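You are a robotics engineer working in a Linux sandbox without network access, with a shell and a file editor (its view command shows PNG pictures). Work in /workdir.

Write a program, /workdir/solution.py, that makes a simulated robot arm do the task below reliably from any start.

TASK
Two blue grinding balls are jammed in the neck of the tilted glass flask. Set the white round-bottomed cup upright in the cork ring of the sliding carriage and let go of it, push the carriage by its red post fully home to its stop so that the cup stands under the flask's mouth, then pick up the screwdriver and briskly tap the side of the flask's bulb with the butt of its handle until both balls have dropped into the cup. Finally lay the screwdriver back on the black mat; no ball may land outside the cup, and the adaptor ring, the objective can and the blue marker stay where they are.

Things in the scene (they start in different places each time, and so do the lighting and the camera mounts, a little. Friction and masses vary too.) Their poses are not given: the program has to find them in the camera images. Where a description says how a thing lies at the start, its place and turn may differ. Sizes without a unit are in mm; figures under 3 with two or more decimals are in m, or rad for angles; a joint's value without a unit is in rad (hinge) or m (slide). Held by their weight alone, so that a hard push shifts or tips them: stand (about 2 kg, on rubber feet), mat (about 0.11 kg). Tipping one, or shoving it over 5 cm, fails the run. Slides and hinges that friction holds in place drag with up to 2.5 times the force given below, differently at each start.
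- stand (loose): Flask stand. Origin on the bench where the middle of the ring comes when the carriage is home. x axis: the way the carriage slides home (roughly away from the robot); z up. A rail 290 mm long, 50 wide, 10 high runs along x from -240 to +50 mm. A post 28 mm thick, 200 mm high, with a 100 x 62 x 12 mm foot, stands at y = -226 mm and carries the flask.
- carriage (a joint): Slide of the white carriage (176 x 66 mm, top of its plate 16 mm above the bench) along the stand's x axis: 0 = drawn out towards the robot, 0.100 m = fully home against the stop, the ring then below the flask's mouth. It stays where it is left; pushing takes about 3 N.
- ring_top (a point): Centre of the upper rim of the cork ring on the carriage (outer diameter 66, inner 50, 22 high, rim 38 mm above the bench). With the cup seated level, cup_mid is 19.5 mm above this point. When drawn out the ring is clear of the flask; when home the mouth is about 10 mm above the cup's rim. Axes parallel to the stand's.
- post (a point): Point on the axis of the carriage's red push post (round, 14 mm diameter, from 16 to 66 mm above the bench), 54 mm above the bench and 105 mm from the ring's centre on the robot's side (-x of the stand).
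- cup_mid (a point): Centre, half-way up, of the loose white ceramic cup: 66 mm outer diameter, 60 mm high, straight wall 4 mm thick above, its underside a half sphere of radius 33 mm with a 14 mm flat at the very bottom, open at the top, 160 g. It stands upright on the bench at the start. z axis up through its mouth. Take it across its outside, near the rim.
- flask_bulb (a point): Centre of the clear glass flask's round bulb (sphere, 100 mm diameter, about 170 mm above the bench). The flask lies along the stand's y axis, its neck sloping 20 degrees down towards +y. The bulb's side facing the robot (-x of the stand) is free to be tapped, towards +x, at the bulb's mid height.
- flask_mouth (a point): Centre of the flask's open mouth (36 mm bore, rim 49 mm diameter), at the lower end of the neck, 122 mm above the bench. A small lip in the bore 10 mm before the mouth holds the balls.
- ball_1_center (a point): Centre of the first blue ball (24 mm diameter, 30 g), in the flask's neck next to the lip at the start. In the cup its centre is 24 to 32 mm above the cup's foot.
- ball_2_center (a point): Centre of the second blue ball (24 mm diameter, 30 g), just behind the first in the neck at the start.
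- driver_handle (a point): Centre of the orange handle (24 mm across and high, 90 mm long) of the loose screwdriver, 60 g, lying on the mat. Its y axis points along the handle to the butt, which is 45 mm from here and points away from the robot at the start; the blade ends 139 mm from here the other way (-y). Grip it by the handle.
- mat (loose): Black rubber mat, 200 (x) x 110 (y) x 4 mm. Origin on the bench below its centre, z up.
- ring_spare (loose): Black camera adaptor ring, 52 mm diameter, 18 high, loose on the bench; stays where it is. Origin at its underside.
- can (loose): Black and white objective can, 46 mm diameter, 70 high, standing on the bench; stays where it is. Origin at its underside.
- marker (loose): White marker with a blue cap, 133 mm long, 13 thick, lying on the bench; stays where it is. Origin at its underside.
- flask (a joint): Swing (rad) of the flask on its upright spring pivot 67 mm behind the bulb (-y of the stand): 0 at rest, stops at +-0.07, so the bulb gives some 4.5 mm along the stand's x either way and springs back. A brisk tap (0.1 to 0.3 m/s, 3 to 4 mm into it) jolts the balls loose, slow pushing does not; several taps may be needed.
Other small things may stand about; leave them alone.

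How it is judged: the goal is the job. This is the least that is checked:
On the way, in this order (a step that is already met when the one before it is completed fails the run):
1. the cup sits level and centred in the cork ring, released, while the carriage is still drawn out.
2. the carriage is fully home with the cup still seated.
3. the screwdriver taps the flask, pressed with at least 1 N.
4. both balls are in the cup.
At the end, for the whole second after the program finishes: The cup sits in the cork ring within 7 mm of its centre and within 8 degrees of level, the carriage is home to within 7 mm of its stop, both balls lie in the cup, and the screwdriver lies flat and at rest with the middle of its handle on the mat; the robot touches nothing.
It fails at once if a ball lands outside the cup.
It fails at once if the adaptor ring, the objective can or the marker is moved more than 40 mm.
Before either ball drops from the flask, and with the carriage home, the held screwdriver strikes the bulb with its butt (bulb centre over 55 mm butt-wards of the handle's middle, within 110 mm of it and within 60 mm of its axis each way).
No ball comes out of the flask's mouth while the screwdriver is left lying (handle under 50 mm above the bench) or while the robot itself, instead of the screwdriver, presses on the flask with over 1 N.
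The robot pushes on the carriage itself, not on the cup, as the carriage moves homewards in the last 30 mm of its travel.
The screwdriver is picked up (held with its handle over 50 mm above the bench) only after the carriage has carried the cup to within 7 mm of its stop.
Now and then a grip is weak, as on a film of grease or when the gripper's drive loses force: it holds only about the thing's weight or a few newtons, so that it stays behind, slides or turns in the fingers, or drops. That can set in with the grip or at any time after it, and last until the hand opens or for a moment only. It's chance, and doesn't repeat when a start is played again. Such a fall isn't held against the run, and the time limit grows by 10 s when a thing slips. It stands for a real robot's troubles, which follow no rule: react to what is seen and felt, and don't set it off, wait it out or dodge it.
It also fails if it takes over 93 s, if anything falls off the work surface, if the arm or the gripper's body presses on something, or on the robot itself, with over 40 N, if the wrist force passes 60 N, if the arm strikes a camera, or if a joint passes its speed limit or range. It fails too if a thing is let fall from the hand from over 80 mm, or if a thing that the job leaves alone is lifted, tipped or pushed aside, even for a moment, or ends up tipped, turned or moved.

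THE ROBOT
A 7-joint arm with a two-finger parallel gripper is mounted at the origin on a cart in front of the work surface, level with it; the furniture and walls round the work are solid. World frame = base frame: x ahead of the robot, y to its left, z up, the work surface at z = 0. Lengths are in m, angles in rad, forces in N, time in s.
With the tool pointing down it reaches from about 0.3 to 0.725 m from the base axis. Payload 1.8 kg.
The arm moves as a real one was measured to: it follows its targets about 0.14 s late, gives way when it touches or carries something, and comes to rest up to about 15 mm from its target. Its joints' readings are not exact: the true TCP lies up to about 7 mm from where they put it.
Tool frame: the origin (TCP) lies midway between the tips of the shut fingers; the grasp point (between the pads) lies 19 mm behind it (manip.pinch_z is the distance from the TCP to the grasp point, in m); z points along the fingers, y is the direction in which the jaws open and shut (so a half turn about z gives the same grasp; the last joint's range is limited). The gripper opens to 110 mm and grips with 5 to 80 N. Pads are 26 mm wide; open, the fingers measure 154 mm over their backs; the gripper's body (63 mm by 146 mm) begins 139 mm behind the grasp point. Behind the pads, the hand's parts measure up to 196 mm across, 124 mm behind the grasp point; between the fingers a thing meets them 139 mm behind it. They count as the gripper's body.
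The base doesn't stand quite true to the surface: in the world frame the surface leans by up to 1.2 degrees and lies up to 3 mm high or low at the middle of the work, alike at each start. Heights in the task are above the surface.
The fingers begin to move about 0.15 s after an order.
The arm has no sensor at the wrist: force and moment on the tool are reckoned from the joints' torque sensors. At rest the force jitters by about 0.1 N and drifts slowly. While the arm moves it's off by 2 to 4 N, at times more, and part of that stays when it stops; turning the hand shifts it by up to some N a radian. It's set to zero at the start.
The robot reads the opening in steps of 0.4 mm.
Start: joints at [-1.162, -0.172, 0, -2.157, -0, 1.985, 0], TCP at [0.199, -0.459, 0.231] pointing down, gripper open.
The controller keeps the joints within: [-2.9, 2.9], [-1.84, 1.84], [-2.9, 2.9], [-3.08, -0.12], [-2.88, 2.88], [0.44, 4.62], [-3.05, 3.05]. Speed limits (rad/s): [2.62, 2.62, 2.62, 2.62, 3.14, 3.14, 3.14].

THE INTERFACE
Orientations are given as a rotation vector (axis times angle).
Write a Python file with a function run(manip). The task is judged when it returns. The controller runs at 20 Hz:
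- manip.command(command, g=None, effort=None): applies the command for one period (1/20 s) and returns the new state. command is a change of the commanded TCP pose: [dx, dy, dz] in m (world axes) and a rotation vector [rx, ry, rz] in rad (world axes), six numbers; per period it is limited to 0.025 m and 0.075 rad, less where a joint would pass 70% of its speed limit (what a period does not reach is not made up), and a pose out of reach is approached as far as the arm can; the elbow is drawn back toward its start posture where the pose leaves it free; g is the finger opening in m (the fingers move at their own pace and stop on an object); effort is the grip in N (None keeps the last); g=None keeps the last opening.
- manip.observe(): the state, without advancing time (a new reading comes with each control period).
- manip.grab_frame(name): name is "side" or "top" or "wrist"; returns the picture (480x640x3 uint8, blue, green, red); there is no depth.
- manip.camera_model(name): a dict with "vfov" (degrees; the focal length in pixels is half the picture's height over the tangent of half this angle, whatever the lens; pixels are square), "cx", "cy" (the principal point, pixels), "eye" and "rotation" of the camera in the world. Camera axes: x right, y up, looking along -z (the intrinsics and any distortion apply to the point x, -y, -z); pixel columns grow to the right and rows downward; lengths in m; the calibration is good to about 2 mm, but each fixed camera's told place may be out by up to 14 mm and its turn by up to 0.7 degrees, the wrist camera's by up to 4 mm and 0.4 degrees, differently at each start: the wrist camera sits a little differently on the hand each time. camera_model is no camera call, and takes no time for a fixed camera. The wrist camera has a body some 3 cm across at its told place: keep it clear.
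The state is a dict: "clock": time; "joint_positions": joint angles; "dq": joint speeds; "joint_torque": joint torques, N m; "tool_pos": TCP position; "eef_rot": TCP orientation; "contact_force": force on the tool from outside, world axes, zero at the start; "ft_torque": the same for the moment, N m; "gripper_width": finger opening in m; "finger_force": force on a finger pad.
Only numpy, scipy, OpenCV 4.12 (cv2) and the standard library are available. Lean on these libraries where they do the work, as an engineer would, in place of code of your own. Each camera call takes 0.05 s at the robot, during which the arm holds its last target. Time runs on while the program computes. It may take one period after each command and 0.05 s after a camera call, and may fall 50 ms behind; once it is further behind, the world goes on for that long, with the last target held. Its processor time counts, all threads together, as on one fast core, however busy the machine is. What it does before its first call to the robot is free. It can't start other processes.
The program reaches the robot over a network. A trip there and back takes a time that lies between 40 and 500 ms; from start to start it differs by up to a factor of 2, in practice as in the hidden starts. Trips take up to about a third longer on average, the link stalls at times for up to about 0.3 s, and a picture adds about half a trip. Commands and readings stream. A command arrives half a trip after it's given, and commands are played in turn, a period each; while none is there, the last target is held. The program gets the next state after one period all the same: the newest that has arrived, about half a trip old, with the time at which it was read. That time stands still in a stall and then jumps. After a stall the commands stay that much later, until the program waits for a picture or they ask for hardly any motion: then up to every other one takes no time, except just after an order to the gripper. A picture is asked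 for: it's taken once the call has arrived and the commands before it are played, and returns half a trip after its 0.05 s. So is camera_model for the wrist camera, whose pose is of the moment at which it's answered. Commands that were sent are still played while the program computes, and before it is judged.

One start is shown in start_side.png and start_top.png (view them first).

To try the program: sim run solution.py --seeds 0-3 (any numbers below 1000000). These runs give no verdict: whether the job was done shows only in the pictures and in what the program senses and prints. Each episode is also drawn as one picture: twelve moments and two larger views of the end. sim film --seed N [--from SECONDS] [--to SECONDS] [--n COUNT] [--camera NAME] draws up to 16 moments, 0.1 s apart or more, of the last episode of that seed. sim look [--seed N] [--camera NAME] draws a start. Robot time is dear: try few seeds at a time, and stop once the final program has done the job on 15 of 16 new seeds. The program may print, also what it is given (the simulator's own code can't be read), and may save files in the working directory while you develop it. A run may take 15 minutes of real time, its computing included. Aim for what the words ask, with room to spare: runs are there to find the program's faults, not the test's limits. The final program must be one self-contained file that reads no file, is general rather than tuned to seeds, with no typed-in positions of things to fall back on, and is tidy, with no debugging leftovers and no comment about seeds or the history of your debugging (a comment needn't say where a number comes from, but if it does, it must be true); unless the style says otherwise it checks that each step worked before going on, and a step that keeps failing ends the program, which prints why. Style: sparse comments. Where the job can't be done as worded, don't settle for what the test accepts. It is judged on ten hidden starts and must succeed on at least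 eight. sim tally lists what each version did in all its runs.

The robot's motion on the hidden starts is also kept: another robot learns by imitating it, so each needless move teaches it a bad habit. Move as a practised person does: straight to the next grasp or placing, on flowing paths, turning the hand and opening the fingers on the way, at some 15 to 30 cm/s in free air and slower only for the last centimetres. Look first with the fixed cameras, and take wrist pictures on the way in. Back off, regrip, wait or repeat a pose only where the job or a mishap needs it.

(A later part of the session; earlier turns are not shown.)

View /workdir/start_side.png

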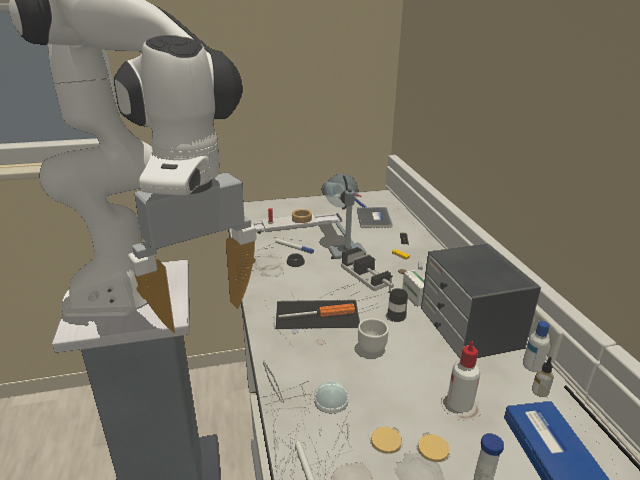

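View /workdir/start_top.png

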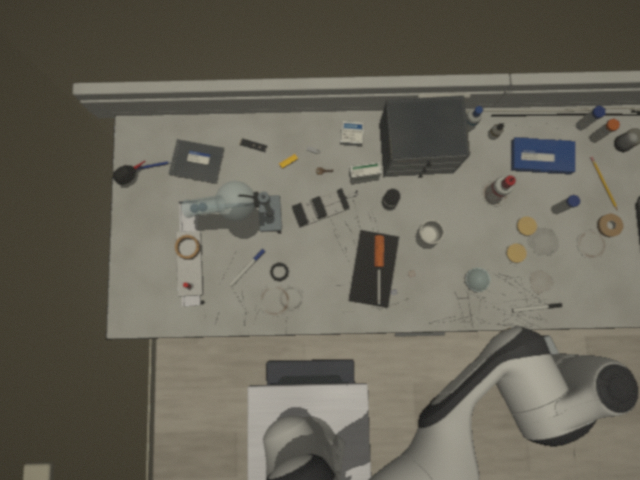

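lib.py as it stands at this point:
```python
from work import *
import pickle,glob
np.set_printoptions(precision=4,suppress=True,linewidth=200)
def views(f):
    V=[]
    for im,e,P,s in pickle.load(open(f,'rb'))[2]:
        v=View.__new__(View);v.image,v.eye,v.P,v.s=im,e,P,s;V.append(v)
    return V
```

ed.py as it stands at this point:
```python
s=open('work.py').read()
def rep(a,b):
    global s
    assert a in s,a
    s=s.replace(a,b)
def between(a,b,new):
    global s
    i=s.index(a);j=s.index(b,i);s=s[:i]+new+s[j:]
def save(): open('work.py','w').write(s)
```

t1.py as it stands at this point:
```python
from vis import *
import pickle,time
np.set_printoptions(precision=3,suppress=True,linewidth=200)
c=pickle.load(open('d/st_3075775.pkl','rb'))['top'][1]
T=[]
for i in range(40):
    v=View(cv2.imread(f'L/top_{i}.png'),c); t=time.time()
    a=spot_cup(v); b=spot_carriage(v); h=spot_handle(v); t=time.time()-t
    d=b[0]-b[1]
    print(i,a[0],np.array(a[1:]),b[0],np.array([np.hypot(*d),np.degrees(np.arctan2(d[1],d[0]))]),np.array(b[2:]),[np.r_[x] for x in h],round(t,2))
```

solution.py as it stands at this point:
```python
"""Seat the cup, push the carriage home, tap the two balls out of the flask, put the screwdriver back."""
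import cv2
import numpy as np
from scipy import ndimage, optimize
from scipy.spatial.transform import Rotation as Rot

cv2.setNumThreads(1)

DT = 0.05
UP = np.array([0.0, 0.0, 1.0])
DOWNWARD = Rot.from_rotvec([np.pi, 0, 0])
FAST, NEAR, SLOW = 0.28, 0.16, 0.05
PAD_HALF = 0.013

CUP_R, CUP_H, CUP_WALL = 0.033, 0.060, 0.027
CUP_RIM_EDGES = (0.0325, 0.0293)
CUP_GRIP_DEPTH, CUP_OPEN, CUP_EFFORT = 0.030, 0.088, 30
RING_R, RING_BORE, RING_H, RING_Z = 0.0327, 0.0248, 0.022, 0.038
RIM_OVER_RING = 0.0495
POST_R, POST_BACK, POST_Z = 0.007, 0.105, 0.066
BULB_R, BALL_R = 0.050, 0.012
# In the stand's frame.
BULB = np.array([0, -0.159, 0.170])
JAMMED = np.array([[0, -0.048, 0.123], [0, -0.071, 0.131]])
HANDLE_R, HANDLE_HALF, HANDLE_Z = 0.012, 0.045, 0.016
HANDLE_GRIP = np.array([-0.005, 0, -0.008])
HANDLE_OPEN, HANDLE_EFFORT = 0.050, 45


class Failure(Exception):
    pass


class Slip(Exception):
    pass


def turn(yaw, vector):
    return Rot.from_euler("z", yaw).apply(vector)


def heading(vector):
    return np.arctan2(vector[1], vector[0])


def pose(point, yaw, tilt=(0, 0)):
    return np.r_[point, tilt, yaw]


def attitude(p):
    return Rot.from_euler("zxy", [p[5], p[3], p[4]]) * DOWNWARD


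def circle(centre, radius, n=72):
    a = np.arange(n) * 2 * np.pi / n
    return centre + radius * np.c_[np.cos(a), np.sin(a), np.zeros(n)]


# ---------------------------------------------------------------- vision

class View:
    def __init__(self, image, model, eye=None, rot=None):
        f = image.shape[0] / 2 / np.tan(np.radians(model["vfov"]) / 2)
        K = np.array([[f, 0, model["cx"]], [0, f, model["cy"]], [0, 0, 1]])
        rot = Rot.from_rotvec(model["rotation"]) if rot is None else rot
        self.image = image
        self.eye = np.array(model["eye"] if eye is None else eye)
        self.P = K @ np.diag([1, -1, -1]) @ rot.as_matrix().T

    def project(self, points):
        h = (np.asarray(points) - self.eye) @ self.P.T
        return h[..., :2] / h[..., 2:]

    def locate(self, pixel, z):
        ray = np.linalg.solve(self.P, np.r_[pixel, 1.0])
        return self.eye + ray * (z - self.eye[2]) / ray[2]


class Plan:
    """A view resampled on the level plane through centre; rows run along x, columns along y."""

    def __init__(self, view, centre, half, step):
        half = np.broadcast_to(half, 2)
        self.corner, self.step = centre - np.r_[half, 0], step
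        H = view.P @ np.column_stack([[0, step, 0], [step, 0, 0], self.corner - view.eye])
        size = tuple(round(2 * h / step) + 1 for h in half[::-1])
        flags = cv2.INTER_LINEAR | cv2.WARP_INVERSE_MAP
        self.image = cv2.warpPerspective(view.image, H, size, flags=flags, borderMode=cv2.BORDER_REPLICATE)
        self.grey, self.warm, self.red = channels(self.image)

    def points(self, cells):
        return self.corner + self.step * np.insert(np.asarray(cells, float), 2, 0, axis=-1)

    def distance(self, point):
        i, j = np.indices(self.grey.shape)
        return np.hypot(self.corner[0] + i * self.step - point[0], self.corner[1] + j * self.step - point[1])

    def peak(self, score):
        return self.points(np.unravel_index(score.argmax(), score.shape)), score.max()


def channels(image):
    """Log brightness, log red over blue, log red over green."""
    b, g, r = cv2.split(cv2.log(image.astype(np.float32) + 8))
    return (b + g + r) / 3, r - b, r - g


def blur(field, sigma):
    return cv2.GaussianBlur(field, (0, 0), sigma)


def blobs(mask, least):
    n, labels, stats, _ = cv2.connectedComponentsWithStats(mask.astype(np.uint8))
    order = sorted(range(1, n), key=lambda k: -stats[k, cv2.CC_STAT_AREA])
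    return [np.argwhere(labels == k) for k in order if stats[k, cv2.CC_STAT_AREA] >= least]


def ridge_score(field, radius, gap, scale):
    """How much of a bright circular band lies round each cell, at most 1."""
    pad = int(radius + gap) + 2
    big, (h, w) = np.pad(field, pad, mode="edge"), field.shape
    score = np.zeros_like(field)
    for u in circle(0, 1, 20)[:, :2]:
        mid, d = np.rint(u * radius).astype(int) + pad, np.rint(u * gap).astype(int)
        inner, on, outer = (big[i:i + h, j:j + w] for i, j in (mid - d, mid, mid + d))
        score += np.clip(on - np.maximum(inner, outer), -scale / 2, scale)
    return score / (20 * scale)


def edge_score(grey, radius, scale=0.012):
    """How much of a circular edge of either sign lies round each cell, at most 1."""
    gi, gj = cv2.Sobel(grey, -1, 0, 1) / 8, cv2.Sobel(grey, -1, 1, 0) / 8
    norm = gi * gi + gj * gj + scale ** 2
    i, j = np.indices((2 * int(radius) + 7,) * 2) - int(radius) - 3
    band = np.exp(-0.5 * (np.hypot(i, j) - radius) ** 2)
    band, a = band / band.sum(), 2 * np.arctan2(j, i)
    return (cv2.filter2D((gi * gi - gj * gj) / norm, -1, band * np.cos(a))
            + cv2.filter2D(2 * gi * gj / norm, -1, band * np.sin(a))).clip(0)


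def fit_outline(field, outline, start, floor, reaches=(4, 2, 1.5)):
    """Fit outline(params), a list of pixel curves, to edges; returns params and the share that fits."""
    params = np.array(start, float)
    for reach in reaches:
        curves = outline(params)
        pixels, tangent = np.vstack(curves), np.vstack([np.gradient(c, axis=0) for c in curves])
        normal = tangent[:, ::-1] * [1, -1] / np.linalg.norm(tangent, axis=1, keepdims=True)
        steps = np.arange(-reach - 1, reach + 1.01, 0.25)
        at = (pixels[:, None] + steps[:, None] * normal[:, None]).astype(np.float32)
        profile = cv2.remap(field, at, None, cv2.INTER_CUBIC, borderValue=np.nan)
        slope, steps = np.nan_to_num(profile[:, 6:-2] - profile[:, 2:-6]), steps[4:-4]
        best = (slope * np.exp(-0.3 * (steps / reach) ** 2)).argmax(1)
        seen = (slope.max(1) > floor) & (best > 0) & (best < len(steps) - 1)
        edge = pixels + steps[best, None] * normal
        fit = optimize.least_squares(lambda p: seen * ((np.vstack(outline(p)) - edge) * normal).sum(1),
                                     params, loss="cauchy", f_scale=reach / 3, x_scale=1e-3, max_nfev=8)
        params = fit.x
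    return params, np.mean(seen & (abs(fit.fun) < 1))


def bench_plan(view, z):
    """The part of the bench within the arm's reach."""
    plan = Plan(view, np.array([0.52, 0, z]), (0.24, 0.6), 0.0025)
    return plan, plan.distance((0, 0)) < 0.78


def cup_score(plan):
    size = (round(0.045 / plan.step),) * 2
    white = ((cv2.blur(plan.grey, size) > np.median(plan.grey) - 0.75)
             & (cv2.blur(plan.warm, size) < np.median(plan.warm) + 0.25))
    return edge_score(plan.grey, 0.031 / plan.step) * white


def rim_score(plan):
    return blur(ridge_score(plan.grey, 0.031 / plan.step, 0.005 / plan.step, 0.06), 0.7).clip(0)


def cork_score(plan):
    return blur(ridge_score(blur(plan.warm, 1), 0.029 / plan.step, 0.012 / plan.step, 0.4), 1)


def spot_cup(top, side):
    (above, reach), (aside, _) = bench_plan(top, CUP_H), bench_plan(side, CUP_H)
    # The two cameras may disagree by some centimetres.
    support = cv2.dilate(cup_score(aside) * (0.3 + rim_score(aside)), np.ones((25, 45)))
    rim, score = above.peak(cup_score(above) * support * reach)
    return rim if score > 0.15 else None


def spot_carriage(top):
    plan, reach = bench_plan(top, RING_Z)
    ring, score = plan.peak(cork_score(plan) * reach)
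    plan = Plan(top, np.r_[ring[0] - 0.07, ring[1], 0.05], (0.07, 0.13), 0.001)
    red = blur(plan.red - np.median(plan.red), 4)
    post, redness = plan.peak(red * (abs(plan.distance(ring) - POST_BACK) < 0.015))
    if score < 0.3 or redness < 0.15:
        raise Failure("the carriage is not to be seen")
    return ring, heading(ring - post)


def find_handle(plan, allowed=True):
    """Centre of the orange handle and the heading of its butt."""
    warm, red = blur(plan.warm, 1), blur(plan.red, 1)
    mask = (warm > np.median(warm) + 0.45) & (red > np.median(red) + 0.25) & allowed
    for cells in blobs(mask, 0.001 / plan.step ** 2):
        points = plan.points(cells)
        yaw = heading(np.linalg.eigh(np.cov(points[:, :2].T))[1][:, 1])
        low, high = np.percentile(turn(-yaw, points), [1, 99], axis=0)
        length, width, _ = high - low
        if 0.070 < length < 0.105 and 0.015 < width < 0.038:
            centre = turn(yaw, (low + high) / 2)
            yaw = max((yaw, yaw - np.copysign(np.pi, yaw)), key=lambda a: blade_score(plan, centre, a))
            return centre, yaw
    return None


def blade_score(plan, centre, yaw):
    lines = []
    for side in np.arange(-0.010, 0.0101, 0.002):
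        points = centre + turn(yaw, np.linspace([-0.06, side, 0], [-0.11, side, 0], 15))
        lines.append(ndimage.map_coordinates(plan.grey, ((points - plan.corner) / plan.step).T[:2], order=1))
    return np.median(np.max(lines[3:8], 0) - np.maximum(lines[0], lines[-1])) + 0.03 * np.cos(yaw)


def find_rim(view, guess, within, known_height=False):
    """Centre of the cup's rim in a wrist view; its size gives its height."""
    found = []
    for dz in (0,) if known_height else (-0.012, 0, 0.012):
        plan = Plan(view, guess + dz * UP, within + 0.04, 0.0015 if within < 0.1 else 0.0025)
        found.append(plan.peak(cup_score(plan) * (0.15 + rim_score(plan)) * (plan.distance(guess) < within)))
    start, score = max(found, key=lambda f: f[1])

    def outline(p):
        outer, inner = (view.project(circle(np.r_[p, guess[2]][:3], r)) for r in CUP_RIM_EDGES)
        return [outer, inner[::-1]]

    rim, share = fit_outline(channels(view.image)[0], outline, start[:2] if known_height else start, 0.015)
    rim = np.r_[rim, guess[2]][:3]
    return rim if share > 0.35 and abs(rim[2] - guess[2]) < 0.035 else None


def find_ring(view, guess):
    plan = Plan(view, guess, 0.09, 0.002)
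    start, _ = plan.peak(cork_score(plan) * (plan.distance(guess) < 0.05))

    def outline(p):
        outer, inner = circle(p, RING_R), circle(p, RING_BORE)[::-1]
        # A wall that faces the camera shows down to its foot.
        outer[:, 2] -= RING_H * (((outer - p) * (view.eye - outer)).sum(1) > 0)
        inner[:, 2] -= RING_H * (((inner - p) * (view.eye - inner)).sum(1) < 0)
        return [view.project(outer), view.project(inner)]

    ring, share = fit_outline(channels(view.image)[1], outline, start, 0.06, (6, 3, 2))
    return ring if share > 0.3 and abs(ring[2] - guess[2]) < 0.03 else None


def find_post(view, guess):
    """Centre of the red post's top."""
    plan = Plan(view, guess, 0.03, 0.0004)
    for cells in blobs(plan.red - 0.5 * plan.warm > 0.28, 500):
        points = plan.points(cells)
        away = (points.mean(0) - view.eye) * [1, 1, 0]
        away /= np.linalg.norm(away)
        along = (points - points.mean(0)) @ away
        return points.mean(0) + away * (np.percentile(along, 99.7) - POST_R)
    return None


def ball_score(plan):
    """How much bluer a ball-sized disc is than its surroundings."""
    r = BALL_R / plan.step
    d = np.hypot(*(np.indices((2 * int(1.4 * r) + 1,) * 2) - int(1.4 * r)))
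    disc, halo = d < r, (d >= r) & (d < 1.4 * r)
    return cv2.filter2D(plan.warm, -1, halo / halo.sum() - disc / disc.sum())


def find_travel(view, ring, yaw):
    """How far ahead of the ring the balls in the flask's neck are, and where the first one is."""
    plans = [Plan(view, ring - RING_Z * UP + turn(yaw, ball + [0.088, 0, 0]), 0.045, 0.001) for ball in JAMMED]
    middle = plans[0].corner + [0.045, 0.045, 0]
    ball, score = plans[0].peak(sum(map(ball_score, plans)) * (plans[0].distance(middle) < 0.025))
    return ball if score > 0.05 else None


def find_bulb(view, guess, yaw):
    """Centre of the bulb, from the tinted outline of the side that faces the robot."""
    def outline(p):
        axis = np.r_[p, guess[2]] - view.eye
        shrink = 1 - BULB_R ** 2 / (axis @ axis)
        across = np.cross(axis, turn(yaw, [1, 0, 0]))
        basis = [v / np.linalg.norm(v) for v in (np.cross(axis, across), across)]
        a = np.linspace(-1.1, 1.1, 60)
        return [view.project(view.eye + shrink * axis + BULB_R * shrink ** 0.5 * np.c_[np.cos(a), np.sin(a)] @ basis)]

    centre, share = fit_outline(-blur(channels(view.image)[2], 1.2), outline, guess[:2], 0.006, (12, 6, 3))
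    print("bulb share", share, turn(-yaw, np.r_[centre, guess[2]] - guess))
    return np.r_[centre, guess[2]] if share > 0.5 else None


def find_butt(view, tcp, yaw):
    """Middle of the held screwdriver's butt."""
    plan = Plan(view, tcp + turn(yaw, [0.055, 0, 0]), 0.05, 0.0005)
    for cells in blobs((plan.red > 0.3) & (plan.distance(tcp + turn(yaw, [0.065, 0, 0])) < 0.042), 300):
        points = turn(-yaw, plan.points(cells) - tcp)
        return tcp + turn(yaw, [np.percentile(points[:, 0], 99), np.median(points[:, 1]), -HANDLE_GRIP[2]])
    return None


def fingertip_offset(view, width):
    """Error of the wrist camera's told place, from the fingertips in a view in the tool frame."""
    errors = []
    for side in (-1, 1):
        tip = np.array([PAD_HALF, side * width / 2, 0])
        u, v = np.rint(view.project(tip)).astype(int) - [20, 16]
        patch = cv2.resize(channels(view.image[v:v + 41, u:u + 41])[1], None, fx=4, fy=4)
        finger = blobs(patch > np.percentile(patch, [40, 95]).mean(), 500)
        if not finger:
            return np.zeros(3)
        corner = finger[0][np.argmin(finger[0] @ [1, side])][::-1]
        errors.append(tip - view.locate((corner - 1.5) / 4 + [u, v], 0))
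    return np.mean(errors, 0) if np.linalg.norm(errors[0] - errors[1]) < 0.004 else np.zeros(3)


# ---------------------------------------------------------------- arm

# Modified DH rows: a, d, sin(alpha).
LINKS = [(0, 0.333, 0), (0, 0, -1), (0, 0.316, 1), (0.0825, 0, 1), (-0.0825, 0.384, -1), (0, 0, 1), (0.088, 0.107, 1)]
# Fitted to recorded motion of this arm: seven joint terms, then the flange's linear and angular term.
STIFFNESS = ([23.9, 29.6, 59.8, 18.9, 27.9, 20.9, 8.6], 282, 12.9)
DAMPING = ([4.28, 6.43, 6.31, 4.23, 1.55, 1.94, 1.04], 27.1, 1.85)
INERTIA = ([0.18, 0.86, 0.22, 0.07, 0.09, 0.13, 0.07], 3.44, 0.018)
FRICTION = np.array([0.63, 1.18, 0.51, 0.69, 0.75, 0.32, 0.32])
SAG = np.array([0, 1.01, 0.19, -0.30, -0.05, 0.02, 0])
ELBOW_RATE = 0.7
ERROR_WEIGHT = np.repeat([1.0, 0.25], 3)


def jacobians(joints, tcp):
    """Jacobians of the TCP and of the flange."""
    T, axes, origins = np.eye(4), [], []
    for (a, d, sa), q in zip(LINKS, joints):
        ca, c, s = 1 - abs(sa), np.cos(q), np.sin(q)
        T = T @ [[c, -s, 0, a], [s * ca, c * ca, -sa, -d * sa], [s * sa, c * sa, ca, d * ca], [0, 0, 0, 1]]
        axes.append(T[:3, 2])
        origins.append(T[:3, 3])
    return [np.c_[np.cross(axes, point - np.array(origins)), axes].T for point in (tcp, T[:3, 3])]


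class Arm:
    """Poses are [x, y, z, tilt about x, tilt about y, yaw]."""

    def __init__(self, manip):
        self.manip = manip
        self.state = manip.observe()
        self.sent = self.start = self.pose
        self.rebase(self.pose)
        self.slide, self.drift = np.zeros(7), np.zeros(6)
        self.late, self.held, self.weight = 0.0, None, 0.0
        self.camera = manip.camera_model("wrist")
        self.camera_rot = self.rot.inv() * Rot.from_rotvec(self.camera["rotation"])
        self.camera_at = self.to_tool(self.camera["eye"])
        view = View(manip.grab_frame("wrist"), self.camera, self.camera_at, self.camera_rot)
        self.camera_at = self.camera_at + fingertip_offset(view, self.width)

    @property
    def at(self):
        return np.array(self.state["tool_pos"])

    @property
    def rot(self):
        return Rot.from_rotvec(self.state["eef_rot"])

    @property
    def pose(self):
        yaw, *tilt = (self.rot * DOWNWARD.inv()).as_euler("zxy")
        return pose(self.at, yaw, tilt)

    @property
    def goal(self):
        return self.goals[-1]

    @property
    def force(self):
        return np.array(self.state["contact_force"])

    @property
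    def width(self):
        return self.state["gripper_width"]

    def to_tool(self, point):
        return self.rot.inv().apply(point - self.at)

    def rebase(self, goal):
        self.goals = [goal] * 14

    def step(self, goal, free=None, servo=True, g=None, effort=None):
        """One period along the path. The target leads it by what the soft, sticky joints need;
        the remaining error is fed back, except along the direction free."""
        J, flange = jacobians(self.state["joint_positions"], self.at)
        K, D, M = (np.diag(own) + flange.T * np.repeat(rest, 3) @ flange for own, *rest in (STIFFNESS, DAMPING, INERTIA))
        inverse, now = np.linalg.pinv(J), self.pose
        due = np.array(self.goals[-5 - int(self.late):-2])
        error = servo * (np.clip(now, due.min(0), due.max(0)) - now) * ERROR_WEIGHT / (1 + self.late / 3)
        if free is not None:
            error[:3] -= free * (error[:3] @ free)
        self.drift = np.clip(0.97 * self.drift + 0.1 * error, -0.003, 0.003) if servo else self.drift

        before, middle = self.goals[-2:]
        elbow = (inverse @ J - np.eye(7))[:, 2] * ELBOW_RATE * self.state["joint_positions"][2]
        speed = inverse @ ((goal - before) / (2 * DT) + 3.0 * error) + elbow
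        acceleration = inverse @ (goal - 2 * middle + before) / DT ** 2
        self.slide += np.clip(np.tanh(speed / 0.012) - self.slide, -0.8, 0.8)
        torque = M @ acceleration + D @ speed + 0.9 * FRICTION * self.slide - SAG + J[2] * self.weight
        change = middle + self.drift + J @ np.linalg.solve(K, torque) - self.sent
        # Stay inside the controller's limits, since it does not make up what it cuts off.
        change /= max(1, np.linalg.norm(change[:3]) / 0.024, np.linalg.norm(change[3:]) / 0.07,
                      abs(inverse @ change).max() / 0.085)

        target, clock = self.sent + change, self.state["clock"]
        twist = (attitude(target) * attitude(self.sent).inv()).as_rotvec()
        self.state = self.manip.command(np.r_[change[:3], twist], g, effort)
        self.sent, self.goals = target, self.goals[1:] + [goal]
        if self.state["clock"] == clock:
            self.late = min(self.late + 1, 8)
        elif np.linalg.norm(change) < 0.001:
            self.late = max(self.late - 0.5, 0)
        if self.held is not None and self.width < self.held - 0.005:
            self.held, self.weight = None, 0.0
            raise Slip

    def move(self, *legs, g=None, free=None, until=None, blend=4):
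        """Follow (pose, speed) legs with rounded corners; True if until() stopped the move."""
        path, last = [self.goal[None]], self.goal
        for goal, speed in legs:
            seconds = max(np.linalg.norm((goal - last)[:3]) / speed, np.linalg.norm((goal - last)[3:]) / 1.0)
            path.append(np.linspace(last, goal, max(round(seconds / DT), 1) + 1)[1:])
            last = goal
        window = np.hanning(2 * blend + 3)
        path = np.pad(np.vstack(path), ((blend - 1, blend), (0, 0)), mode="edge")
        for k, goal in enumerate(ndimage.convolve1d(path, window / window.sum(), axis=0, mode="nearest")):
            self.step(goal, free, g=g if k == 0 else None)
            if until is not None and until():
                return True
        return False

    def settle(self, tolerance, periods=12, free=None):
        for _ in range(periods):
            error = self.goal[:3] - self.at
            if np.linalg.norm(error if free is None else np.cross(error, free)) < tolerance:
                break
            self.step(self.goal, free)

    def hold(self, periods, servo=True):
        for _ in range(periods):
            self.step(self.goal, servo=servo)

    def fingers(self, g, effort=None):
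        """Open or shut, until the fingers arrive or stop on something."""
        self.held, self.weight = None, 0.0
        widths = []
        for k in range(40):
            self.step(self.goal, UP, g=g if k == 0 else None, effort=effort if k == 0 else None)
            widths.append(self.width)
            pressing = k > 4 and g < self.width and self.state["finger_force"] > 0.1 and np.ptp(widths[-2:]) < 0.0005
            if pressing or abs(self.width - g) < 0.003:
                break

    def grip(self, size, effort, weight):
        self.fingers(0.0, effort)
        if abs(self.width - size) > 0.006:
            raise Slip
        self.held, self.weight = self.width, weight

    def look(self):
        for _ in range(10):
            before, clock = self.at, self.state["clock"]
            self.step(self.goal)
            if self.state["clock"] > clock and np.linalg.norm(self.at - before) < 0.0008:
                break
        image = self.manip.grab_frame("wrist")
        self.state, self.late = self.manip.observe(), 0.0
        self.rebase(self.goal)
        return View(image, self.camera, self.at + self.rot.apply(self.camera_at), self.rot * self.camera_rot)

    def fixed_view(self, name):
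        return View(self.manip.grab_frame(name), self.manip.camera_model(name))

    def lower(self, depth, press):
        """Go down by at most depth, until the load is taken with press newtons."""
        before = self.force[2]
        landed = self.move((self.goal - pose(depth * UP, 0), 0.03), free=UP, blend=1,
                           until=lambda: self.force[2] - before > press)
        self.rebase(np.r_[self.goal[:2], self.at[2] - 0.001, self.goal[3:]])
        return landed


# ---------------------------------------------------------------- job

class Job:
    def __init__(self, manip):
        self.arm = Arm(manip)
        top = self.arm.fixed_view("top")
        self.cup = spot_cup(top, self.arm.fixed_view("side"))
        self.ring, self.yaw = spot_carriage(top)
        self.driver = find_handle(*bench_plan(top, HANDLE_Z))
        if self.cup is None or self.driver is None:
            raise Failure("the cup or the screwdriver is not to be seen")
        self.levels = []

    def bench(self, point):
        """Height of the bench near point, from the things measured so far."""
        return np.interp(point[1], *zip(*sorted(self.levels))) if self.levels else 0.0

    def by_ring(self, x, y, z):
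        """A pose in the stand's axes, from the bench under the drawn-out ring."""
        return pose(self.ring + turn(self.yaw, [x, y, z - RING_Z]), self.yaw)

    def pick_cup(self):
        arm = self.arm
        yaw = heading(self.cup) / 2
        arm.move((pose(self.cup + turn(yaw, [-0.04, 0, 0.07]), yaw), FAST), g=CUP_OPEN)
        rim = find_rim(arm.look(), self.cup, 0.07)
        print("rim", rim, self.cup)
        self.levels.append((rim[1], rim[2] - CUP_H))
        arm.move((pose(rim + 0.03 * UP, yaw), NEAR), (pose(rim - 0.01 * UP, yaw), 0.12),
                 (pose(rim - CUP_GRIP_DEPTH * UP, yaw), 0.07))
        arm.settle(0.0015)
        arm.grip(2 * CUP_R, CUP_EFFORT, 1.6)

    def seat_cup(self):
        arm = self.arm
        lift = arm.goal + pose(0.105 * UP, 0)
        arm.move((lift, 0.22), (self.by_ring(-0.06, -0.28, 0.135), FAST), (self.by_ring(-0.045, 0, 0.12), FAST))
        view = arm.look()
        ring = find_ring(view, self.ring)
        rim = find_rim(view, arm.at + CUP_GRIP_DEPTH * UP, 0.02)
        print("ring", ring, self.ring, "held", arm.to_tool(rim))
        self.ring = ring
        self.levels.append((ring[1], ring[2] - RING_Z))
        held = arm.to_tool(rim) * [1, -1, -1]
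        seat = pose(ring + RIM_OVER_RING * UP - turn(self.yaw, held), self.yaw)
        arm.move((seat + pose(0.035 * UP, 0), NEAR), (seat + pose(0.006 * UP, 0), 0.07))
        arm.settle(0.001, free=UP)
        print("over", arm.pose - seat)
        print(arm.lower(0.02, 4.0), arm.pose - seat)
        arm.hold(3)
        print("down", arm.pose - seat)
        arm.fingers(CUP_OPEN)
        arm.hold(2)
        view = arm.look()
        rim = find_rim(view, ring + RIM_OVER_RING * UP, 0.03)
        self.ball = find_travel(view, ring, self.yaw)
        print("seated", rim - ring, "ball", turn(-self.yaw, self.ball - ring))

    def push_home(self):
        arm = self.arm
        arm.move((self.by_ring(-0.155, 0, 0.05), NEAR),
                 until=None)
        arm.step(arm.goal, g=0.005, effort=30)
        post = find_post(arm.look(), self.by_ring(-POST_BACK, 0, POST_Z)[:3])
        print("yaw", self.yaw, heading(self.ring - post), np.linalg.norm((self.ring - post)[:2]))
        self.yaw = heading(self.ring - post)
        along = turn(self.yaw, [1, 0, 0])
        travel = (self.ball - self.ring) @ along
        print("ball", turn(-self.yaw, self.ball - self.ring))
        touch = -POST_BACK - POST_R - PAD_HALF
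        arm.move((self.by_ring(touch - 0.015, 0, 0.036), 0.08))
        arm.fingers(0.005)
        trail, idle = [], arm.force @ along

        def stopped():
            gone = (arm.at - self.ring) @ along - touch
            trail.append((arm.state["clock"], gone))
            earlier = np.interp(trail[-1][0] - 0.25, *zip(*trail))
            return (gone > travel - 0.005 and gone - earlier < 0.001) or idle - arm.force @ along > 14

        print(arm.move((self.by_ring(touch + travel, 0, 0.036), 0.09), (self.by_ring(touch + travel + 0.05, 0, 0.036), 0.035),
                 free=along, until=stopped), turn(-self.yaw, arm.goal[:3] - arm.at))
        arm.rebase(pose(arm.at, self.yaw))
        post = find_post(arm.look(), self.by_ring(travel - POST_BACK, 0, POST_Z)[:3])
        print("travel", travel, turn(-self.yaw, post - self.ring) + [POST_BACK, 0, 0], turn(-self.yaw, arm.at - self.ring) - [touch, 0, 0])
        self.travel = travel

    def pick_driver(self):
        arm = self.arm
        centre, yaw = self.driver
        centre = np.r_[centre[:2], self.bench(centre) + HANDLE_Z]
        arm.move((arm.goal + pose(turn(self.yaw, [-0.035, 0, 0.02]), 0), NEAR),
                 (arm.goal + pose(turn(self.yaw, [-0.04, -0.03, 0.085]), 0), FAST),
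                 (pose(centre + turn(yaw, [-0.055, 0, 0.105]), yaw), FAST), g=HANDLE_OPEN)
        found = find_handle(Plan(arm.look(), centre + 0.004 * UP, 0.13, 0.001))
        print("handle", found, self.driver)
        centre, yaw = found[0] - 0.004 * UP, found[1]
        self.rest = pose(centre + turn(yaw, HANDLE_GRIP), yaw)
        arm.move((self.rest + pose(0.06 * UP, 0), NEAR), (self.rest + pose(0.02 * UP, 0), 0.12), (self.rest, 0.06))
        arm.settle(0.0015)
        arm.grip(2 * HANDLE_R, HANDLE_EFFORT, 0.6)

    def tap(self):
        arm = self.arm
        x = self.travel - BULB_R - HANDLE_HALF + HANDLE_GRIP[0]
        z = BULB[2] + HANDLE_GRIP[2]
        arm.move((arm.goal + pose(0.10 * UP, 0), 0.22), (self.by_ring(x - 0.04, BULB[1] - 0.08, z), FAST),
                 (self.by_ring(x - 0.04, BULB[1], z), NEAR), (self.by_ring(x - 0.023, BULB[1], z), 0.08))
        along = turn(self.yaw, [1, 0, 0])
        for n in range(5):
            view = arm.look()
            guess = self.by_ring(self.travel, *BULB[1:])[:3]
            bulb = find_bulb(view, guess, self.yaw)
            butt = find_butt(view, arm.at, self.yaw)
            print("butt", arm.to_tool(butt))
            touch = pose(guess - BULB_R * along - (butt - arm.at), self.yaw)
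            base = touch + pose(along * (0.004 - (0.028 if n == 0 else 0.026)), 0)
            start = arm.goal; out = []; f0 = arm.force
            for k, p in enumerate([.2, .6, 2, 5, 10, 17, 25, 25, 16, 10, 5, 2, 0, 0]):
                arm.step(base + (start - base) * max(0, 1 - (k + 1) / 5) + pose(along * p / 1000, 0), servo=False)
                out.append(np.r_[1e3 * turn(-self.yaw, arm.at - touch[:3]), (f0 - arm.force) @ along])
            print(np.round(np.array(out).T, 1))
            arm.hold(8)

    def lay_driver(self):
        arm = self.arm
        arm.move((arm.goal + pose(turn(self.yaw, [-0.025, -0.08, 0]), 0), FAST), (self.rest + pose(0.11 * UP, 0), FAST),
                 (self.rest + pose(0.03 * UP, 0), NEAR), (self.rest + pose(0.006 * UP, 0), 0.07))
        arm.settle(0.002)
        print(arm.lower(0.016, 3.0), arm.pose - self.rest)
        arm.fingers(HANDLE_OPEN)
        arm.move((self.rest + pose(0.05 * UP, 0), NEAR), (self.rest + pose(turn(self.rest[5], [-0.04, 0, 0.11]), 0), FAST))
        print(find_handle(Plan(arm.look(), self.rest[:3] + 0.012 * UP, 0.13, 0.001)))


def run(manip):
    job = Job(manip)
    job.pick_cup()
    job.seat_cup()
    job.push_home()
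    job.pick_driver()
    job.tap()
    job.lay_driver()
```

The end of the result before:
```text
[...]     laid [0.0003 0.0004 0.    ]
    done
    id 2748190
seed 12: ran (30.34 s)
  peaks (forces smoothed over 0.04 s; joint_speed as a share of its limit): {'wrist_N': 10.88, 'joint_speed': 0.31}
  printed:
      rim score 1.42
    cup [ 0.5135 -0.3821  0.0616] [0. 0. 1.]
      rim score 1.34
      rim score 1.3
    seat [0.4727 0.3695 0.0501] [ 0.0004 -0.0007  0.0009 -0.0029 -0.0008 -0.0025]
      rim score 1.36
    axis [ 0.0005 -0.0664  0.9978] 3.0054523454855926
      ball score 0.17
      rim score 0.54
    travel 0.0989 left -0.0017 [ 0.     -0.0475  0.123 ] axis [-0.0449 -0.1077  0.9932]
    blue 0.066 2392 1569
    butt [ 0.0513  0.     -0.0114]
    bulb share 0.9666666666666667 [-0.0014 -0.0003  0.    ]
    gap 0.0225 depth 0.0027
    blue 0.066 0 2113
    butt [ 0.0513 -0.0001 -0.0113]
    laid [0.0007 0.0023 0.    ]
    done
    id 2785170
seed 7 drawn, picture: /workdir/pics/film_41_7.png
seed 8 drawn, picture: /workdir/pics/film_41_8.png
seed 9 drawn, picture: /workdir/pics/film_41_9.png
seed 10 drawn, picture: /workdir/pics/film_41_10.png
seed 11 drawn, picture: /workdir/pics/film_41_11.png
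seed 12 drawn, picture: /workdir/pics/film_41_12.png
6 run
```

```bash
cd /workdir; cat > push.py <<'E'
from lib import *
import sys
np.set_printoptions(precision=1)
C=[]
for i in sys.argv[1:]:
    l=pickle.load(open(f'd/r_{i}.pkl','rb'))[0];S=[s for _,_,s in l if .003<s['gripper_width']<.007 and s['tool_pos'][2]<.07]
    u=Rot.from_rotvec(S[0]['eef_rot']).apply([1,0,0]);x=np.array([s['tool_pos']@u for s in S])*1e3;F=np.array([(S[0]['contact_force']-s['contact_force'])@u for s in S]);k=x.argmax()
    print(i,'\n',(x-x[k])[k-20:k+4],'\n',F[k-20:k+4],'\n',np.array([s['finger_force'] for s in S])[k-20:k+4])
    C.append(cv2.resize(views(f'd/r_{i}.pkl')[-2].image[:130,:160],None,fx=2.5,fy=2.5))
C+=[C[0]*0]*(-len(C)%4);cv2.imwrite('m.png',np.vstack([np.hstack(C[i:i+4]) for i in range(0,len(C),4)]))
E
python3 push.py 2968188 2768580 2808183 2913531 2748190 2785170
```

View /workdir/m.png

```text
2968188 
 [-71.  -66.1 -61.2 -56.4 -51.5 -46.7 -42.  -37.2 -32.4 -27.9 -23.6 -19.9 -16.6 -13.9 -11.5  -9.4  -7.3  -5.4  -3.5  -1.5   0.   -0.1  -0.2  -0.1] 
 [ 7.5  7.8  7.6  7.   6.5  6.4  7.3  8.4  8.7  8.3  7.7  7.9  7.2  7.9  7.6  8.2  8.5  7.9  7.9  8.4 11.2 11.2 11.  11.7] 
 [2.5 2.5 2.5 2.5 2.5 2.6 2.7 2.7 2.7 2.7 2.6 2.6 2.6 2.6 2.6 2.6 2.6 2.6 2.7 2.6 4.9 4.5 4.7 4.9]
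2768580 
 [-41.8 -36.8 -32.1 -27.9 -24.2 -21.  -18.4 -16.3 -14.3 -12.4 -10.5  -8.6  -6.7  -4.7  -3.   -2.8  -2.8  -2.8  -2.8  -2.8   0.   -0.   -0.3  -0.9] 
 [ 4.   4.1  4.5  4.6  3.9  4.2  4.1  3.7  3.6  3.7  3.7  3.5  3.3  3.4  6.   6.5  6.5  7.5  8.   8.2  5.   4.5  1.9 -0.8] 
 [2.6 2.7 2.7 2.7 2.7 2.7 2.7 2.8 2.9 2.9 2.9 2.9 2.9 2.9 4.4 4.6 4.6 5.  5.1 5.1 3.9 3.9 2.8 0.5]
2808183 
 [-77.3 -72.6 -67.6 -62.4 -57.3 -53.  -47.  -41.9 -36.8 -32.6 -27.  -22.4 -18.2 -14.6 -11.6  -9.2  -7.1  -5.2  -3.4  -1.5   0.   -0.1  -0.1  -0.2] 
 [2.9 3.  3.5 3.2 3.4 4.1 3.7 3.  3.1 3.5 2.9 1.9 1.8 2.  1.6 1.5 2.  1.7 1.9 1.8 4.8 4.8 5.2 5.4] 
 [1.7 1.6 1.6 1.6 1.6 1.6 1.6 1.6 1.5 1.7 1.5 1.5 1.5 1.5 1.5 1.5 1.5 1.5 1.5 1.5 3.5 3.4 3.5 3.6]
2913531 
 [-34.8 -30.3 -26.1 -22.3 -19.  -16.3 -13.9 -11.8  -9.8  -7.9  -6.1  -4.3  -2.3  -1.   -1.1  -1.   -0.9  -0.9  -0.7  -0.    0.   -0.2  -0.7  -1.8] 
 [ 4.5  3.9  4.9  5.5  5.3  5.6  5.2  5.3  5.5  5.4  5.7  5.9  6.   8.   8.   8.6  9.4 10.  10.3  7.6  7.7  4.7  2.6  0.3] 
 [2.1 2.1 2.  2.  2.  2.  2.  2.  2.  2.  2.1 2.2 2.2 3.4 3.3 3.6 3.8 3.9 4.1 3.3 3.4 2.7 1.7 0.2]
2748190 
 [-50.7 -46.1 -41.4 -36.6 -31.8 -26.1 -22.5 -18.4 -14.8 -11.8  -9.3  -7.2  -4.8  -3.2  -0.9  -0.   -0.1  -0.1  -0.1  -0.    0.   -0.5  -0.5  -0.6] 
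 [3.6 4.8 4.8 4.3 4.7 5.  3.4 3.1 3.2 3.1 2.6 3.1 3.5 3.7 3.7 6.7 6.5 6.9 7.2 8.1 9.  5.8 5.9 4. ] 
 [1.7 1.8 2.  1.8 1.7 3.3 1.9 1.7 1.7 1.7 2.3 1.7 1.7 1.7 1.7 3.6 3.3 3.5 3.7 4.1 4.4 3.3 3.4 3. ]
2785170 
 [-70.6 -65.9 -61.2 -56.4 -51.6 -46.1 -41.2 -37.2 -31.6 -27.  -23.4 -18.8 -15.6 -13.2 -10.8  -8.4  -6.4  -4.8  -2.9  -1.    0.   -0.1  -0.1  -0.1] 
 [6.2 5.3 5.5 5.9 6.4 5.2 5.1 4.1 4.8 4.7 4.3 4.2 3.5 3.6 4.2 4.  4.2 4.6 4.4 4.3 7.3 6.9 7.3 8.1] 
 [2.4 2.4 2.4 2.3 2.3 2.3 2.3 1.7 2.3 2.4 2.4 2.3 2.3 2.3 2.3 2.3 2.3 2.3 2.3 2.3 4.  3.8 4.  4.2]
```

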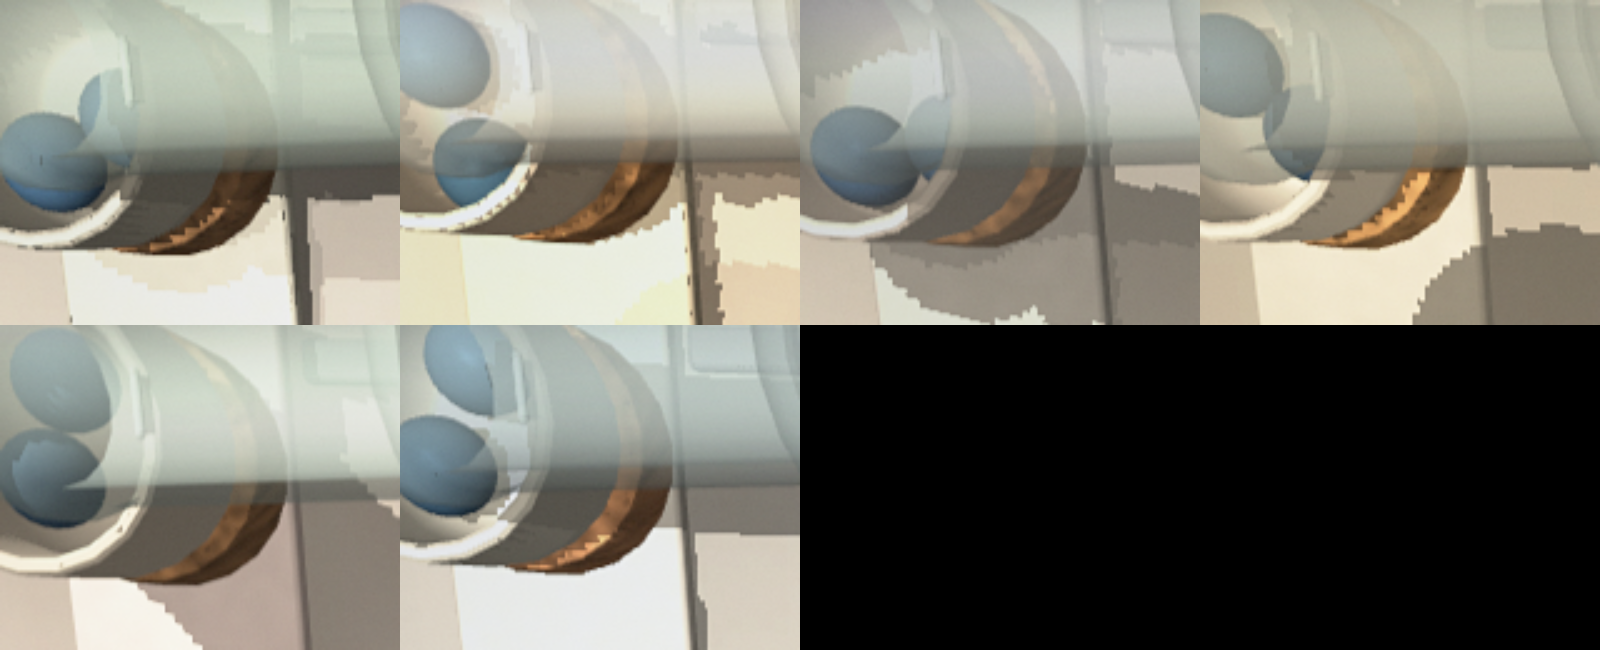

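```bash
cd /workdir; python3 - <<'E'
from ed import *
rep("x - np.interp(clock - 0.2, *zip(*trail)) < 0.001","x - np.interp(clock - 0.07, *zip(*trail)) < 0.0005")
rep("stalled = x > -0.005 and","stalled = x > -0.003 and")
rep("return stalled or (idle - arm.force) @ self.along > 15","return stalled or x > 0.004 or (idle - arm.force) @ self.along > BUMP")
rep("(max(-0.004, 0.005 - left), 0.10), (0.05, 0.04)]","(max(0, 0.005 - left), 0.10), (0.05, 0.03)]")
rep('''        pixels = (view.project(centres[:, None] + r * spokes).astype(np.float32) for r in radii)
        a, b, c, d = (cv2.remap(grey, at, None, cv2.INTER_LINEAR) for at in pixels)
''','''        pixels = (view.project(centres[:, None] + r * spokes).astype(np.float32) for r in radii)
        a, b, c, d = (cv2.remap(grey, at, None, cv2.INTER_LINEAR, borderValue=np.nan) for at in pixels)
''')
rep('''score = (np.tanh((b - a) / 0.05) + 0.7 * np.tanh(abs(c - d) / 0.05) - 0.5 * np.tanh(abs(b - c) / 0.1)).mean(1)
''','''fits = np.tanh((b - a) / 0.05) + 0.7 * np.tanh(abs(c - d) / 0.05) - 0.5 * np.tanh(abs(b - c) / 0.1)
        score = np.nansum(fits, 1) / np.isfinite(fits).sum(1).clip(20)
''')
between('            print("travel"','        raise Failure("the carriage does not go home")','''            axis = find_cup_axis(view, post + POST_BACK * self.along + (RING_Z - POST_Z) * self.up)
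            print("travel", round(self.travel, 4), "left", round(left, 4), "x", round(trail[-1][1], 4), "axis", axis)  # DBG
            if axis is None or np.linalg.norm(axis - self.up) > 3 * LEVEL:
                raise Failure("the cup has not stayed seated on the way home")
            if left < 0.003:
                return
''')
rep('''        self.fingers(0.0, effort)
        if not''','''        opening = self.width
        self.fingers(0.0, effort)
        if self.state["finger_force"] < effort / 3:
            self.hold(2)
        if self.state["finger_force"] < effort / 3:
            print("the grip feels weak")
            self.fingers(opening)
            self.fingers(0.0, effort)
        if not''')
save()
E
python3 - <<'E' | grep -v "^  "
from lib import *
c=pickle.load(open('d/st_3075775.pkl','rb'))['top'][1]
for i in range(40):
    v=View(cv2.imread(f'L/top_{i}.png'),c);r,y=spot_carriage(v);h=find_handle(*bench_plan(v,HANDLE_Z))
    if h is None or abs(h[1])>.5 or abs(y)>.35: print('BAD',i,r,y,h)
import work
for i in (2968188,2768580,2808183,2913531,2748190,2785170):
    V=views(f'd/r_{i}.pkl');o=[]
    for k in (8,10,11):
        v=V[k];s=v.s;u=Rot.from_rotvec(V[8].s['eef_rot']).apply([1,0,0]);g=V[8].s['tool_pos']+.02*u+.03*UP
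        p=find_post(v,g);o.append(find_cup_axis(v,p+.105*u-.028*np.array([0,-.017,1])))
    print(i,*o)
E
sed -n '/^# -* job/,$p' work.py | head -0; grep -v "# DBG" work.py > solution.py; wc solution.py; python3 -m pyflakes solution.py; awk 'length>120' solution.py
```

```text
2968188 [-0.0272 -0.0601  0.9978] [-0.2078 -0.185   0.9605] [-0.0548  0.0546  0.997 ]
2768580 [ 0.0118 -0.1178  0.993 ] [-0.1065 -0.5774  0.8095] [-0.0543  0.0264  0.9982]
2808183 [-0.0043 -0.0698  0.9976] [-0.1055 -0.4548  0.8843] [-0.0045 -0.5266  0.8501]
2913531 [-0.0211 -0.0976  0.995 ] [-0.1987 -0.5641  0.8015] [-0.0431  0.0007  0.9991]
2748190 [ 0.011  -0.1003  0.9949] [0.01   0.0017 0.9999] [-0.0322  0.0611  0.9976]
2785170 [-0.0288 -0.1158  0.9928] [-0.1807 -0.5317  0.8274] [-0.2264 -0.5071  0.8316]
 1004  5485 45045 solution.py
FLASK_SPHERES = np.array([[*BULB, BULB_R], [0, -0.04, 0.125, 0.027], [0, -0.085, 0.143, 0.027], [0, -0.226, 0.19, 0.03]])
        K, D, M = (np.diag(own) + flange.T * np.repeat(rest, 3) @ flange for own, *rest in (STIFFNESS, DAMPING, INERTIA))
        hand = np.array([[0, y, z, r] for z, r, span in ((-0.04, 0.018, 0.05), (-0.10, 0.022, 0.055), (-0.17, 0.04, 0.065))
```

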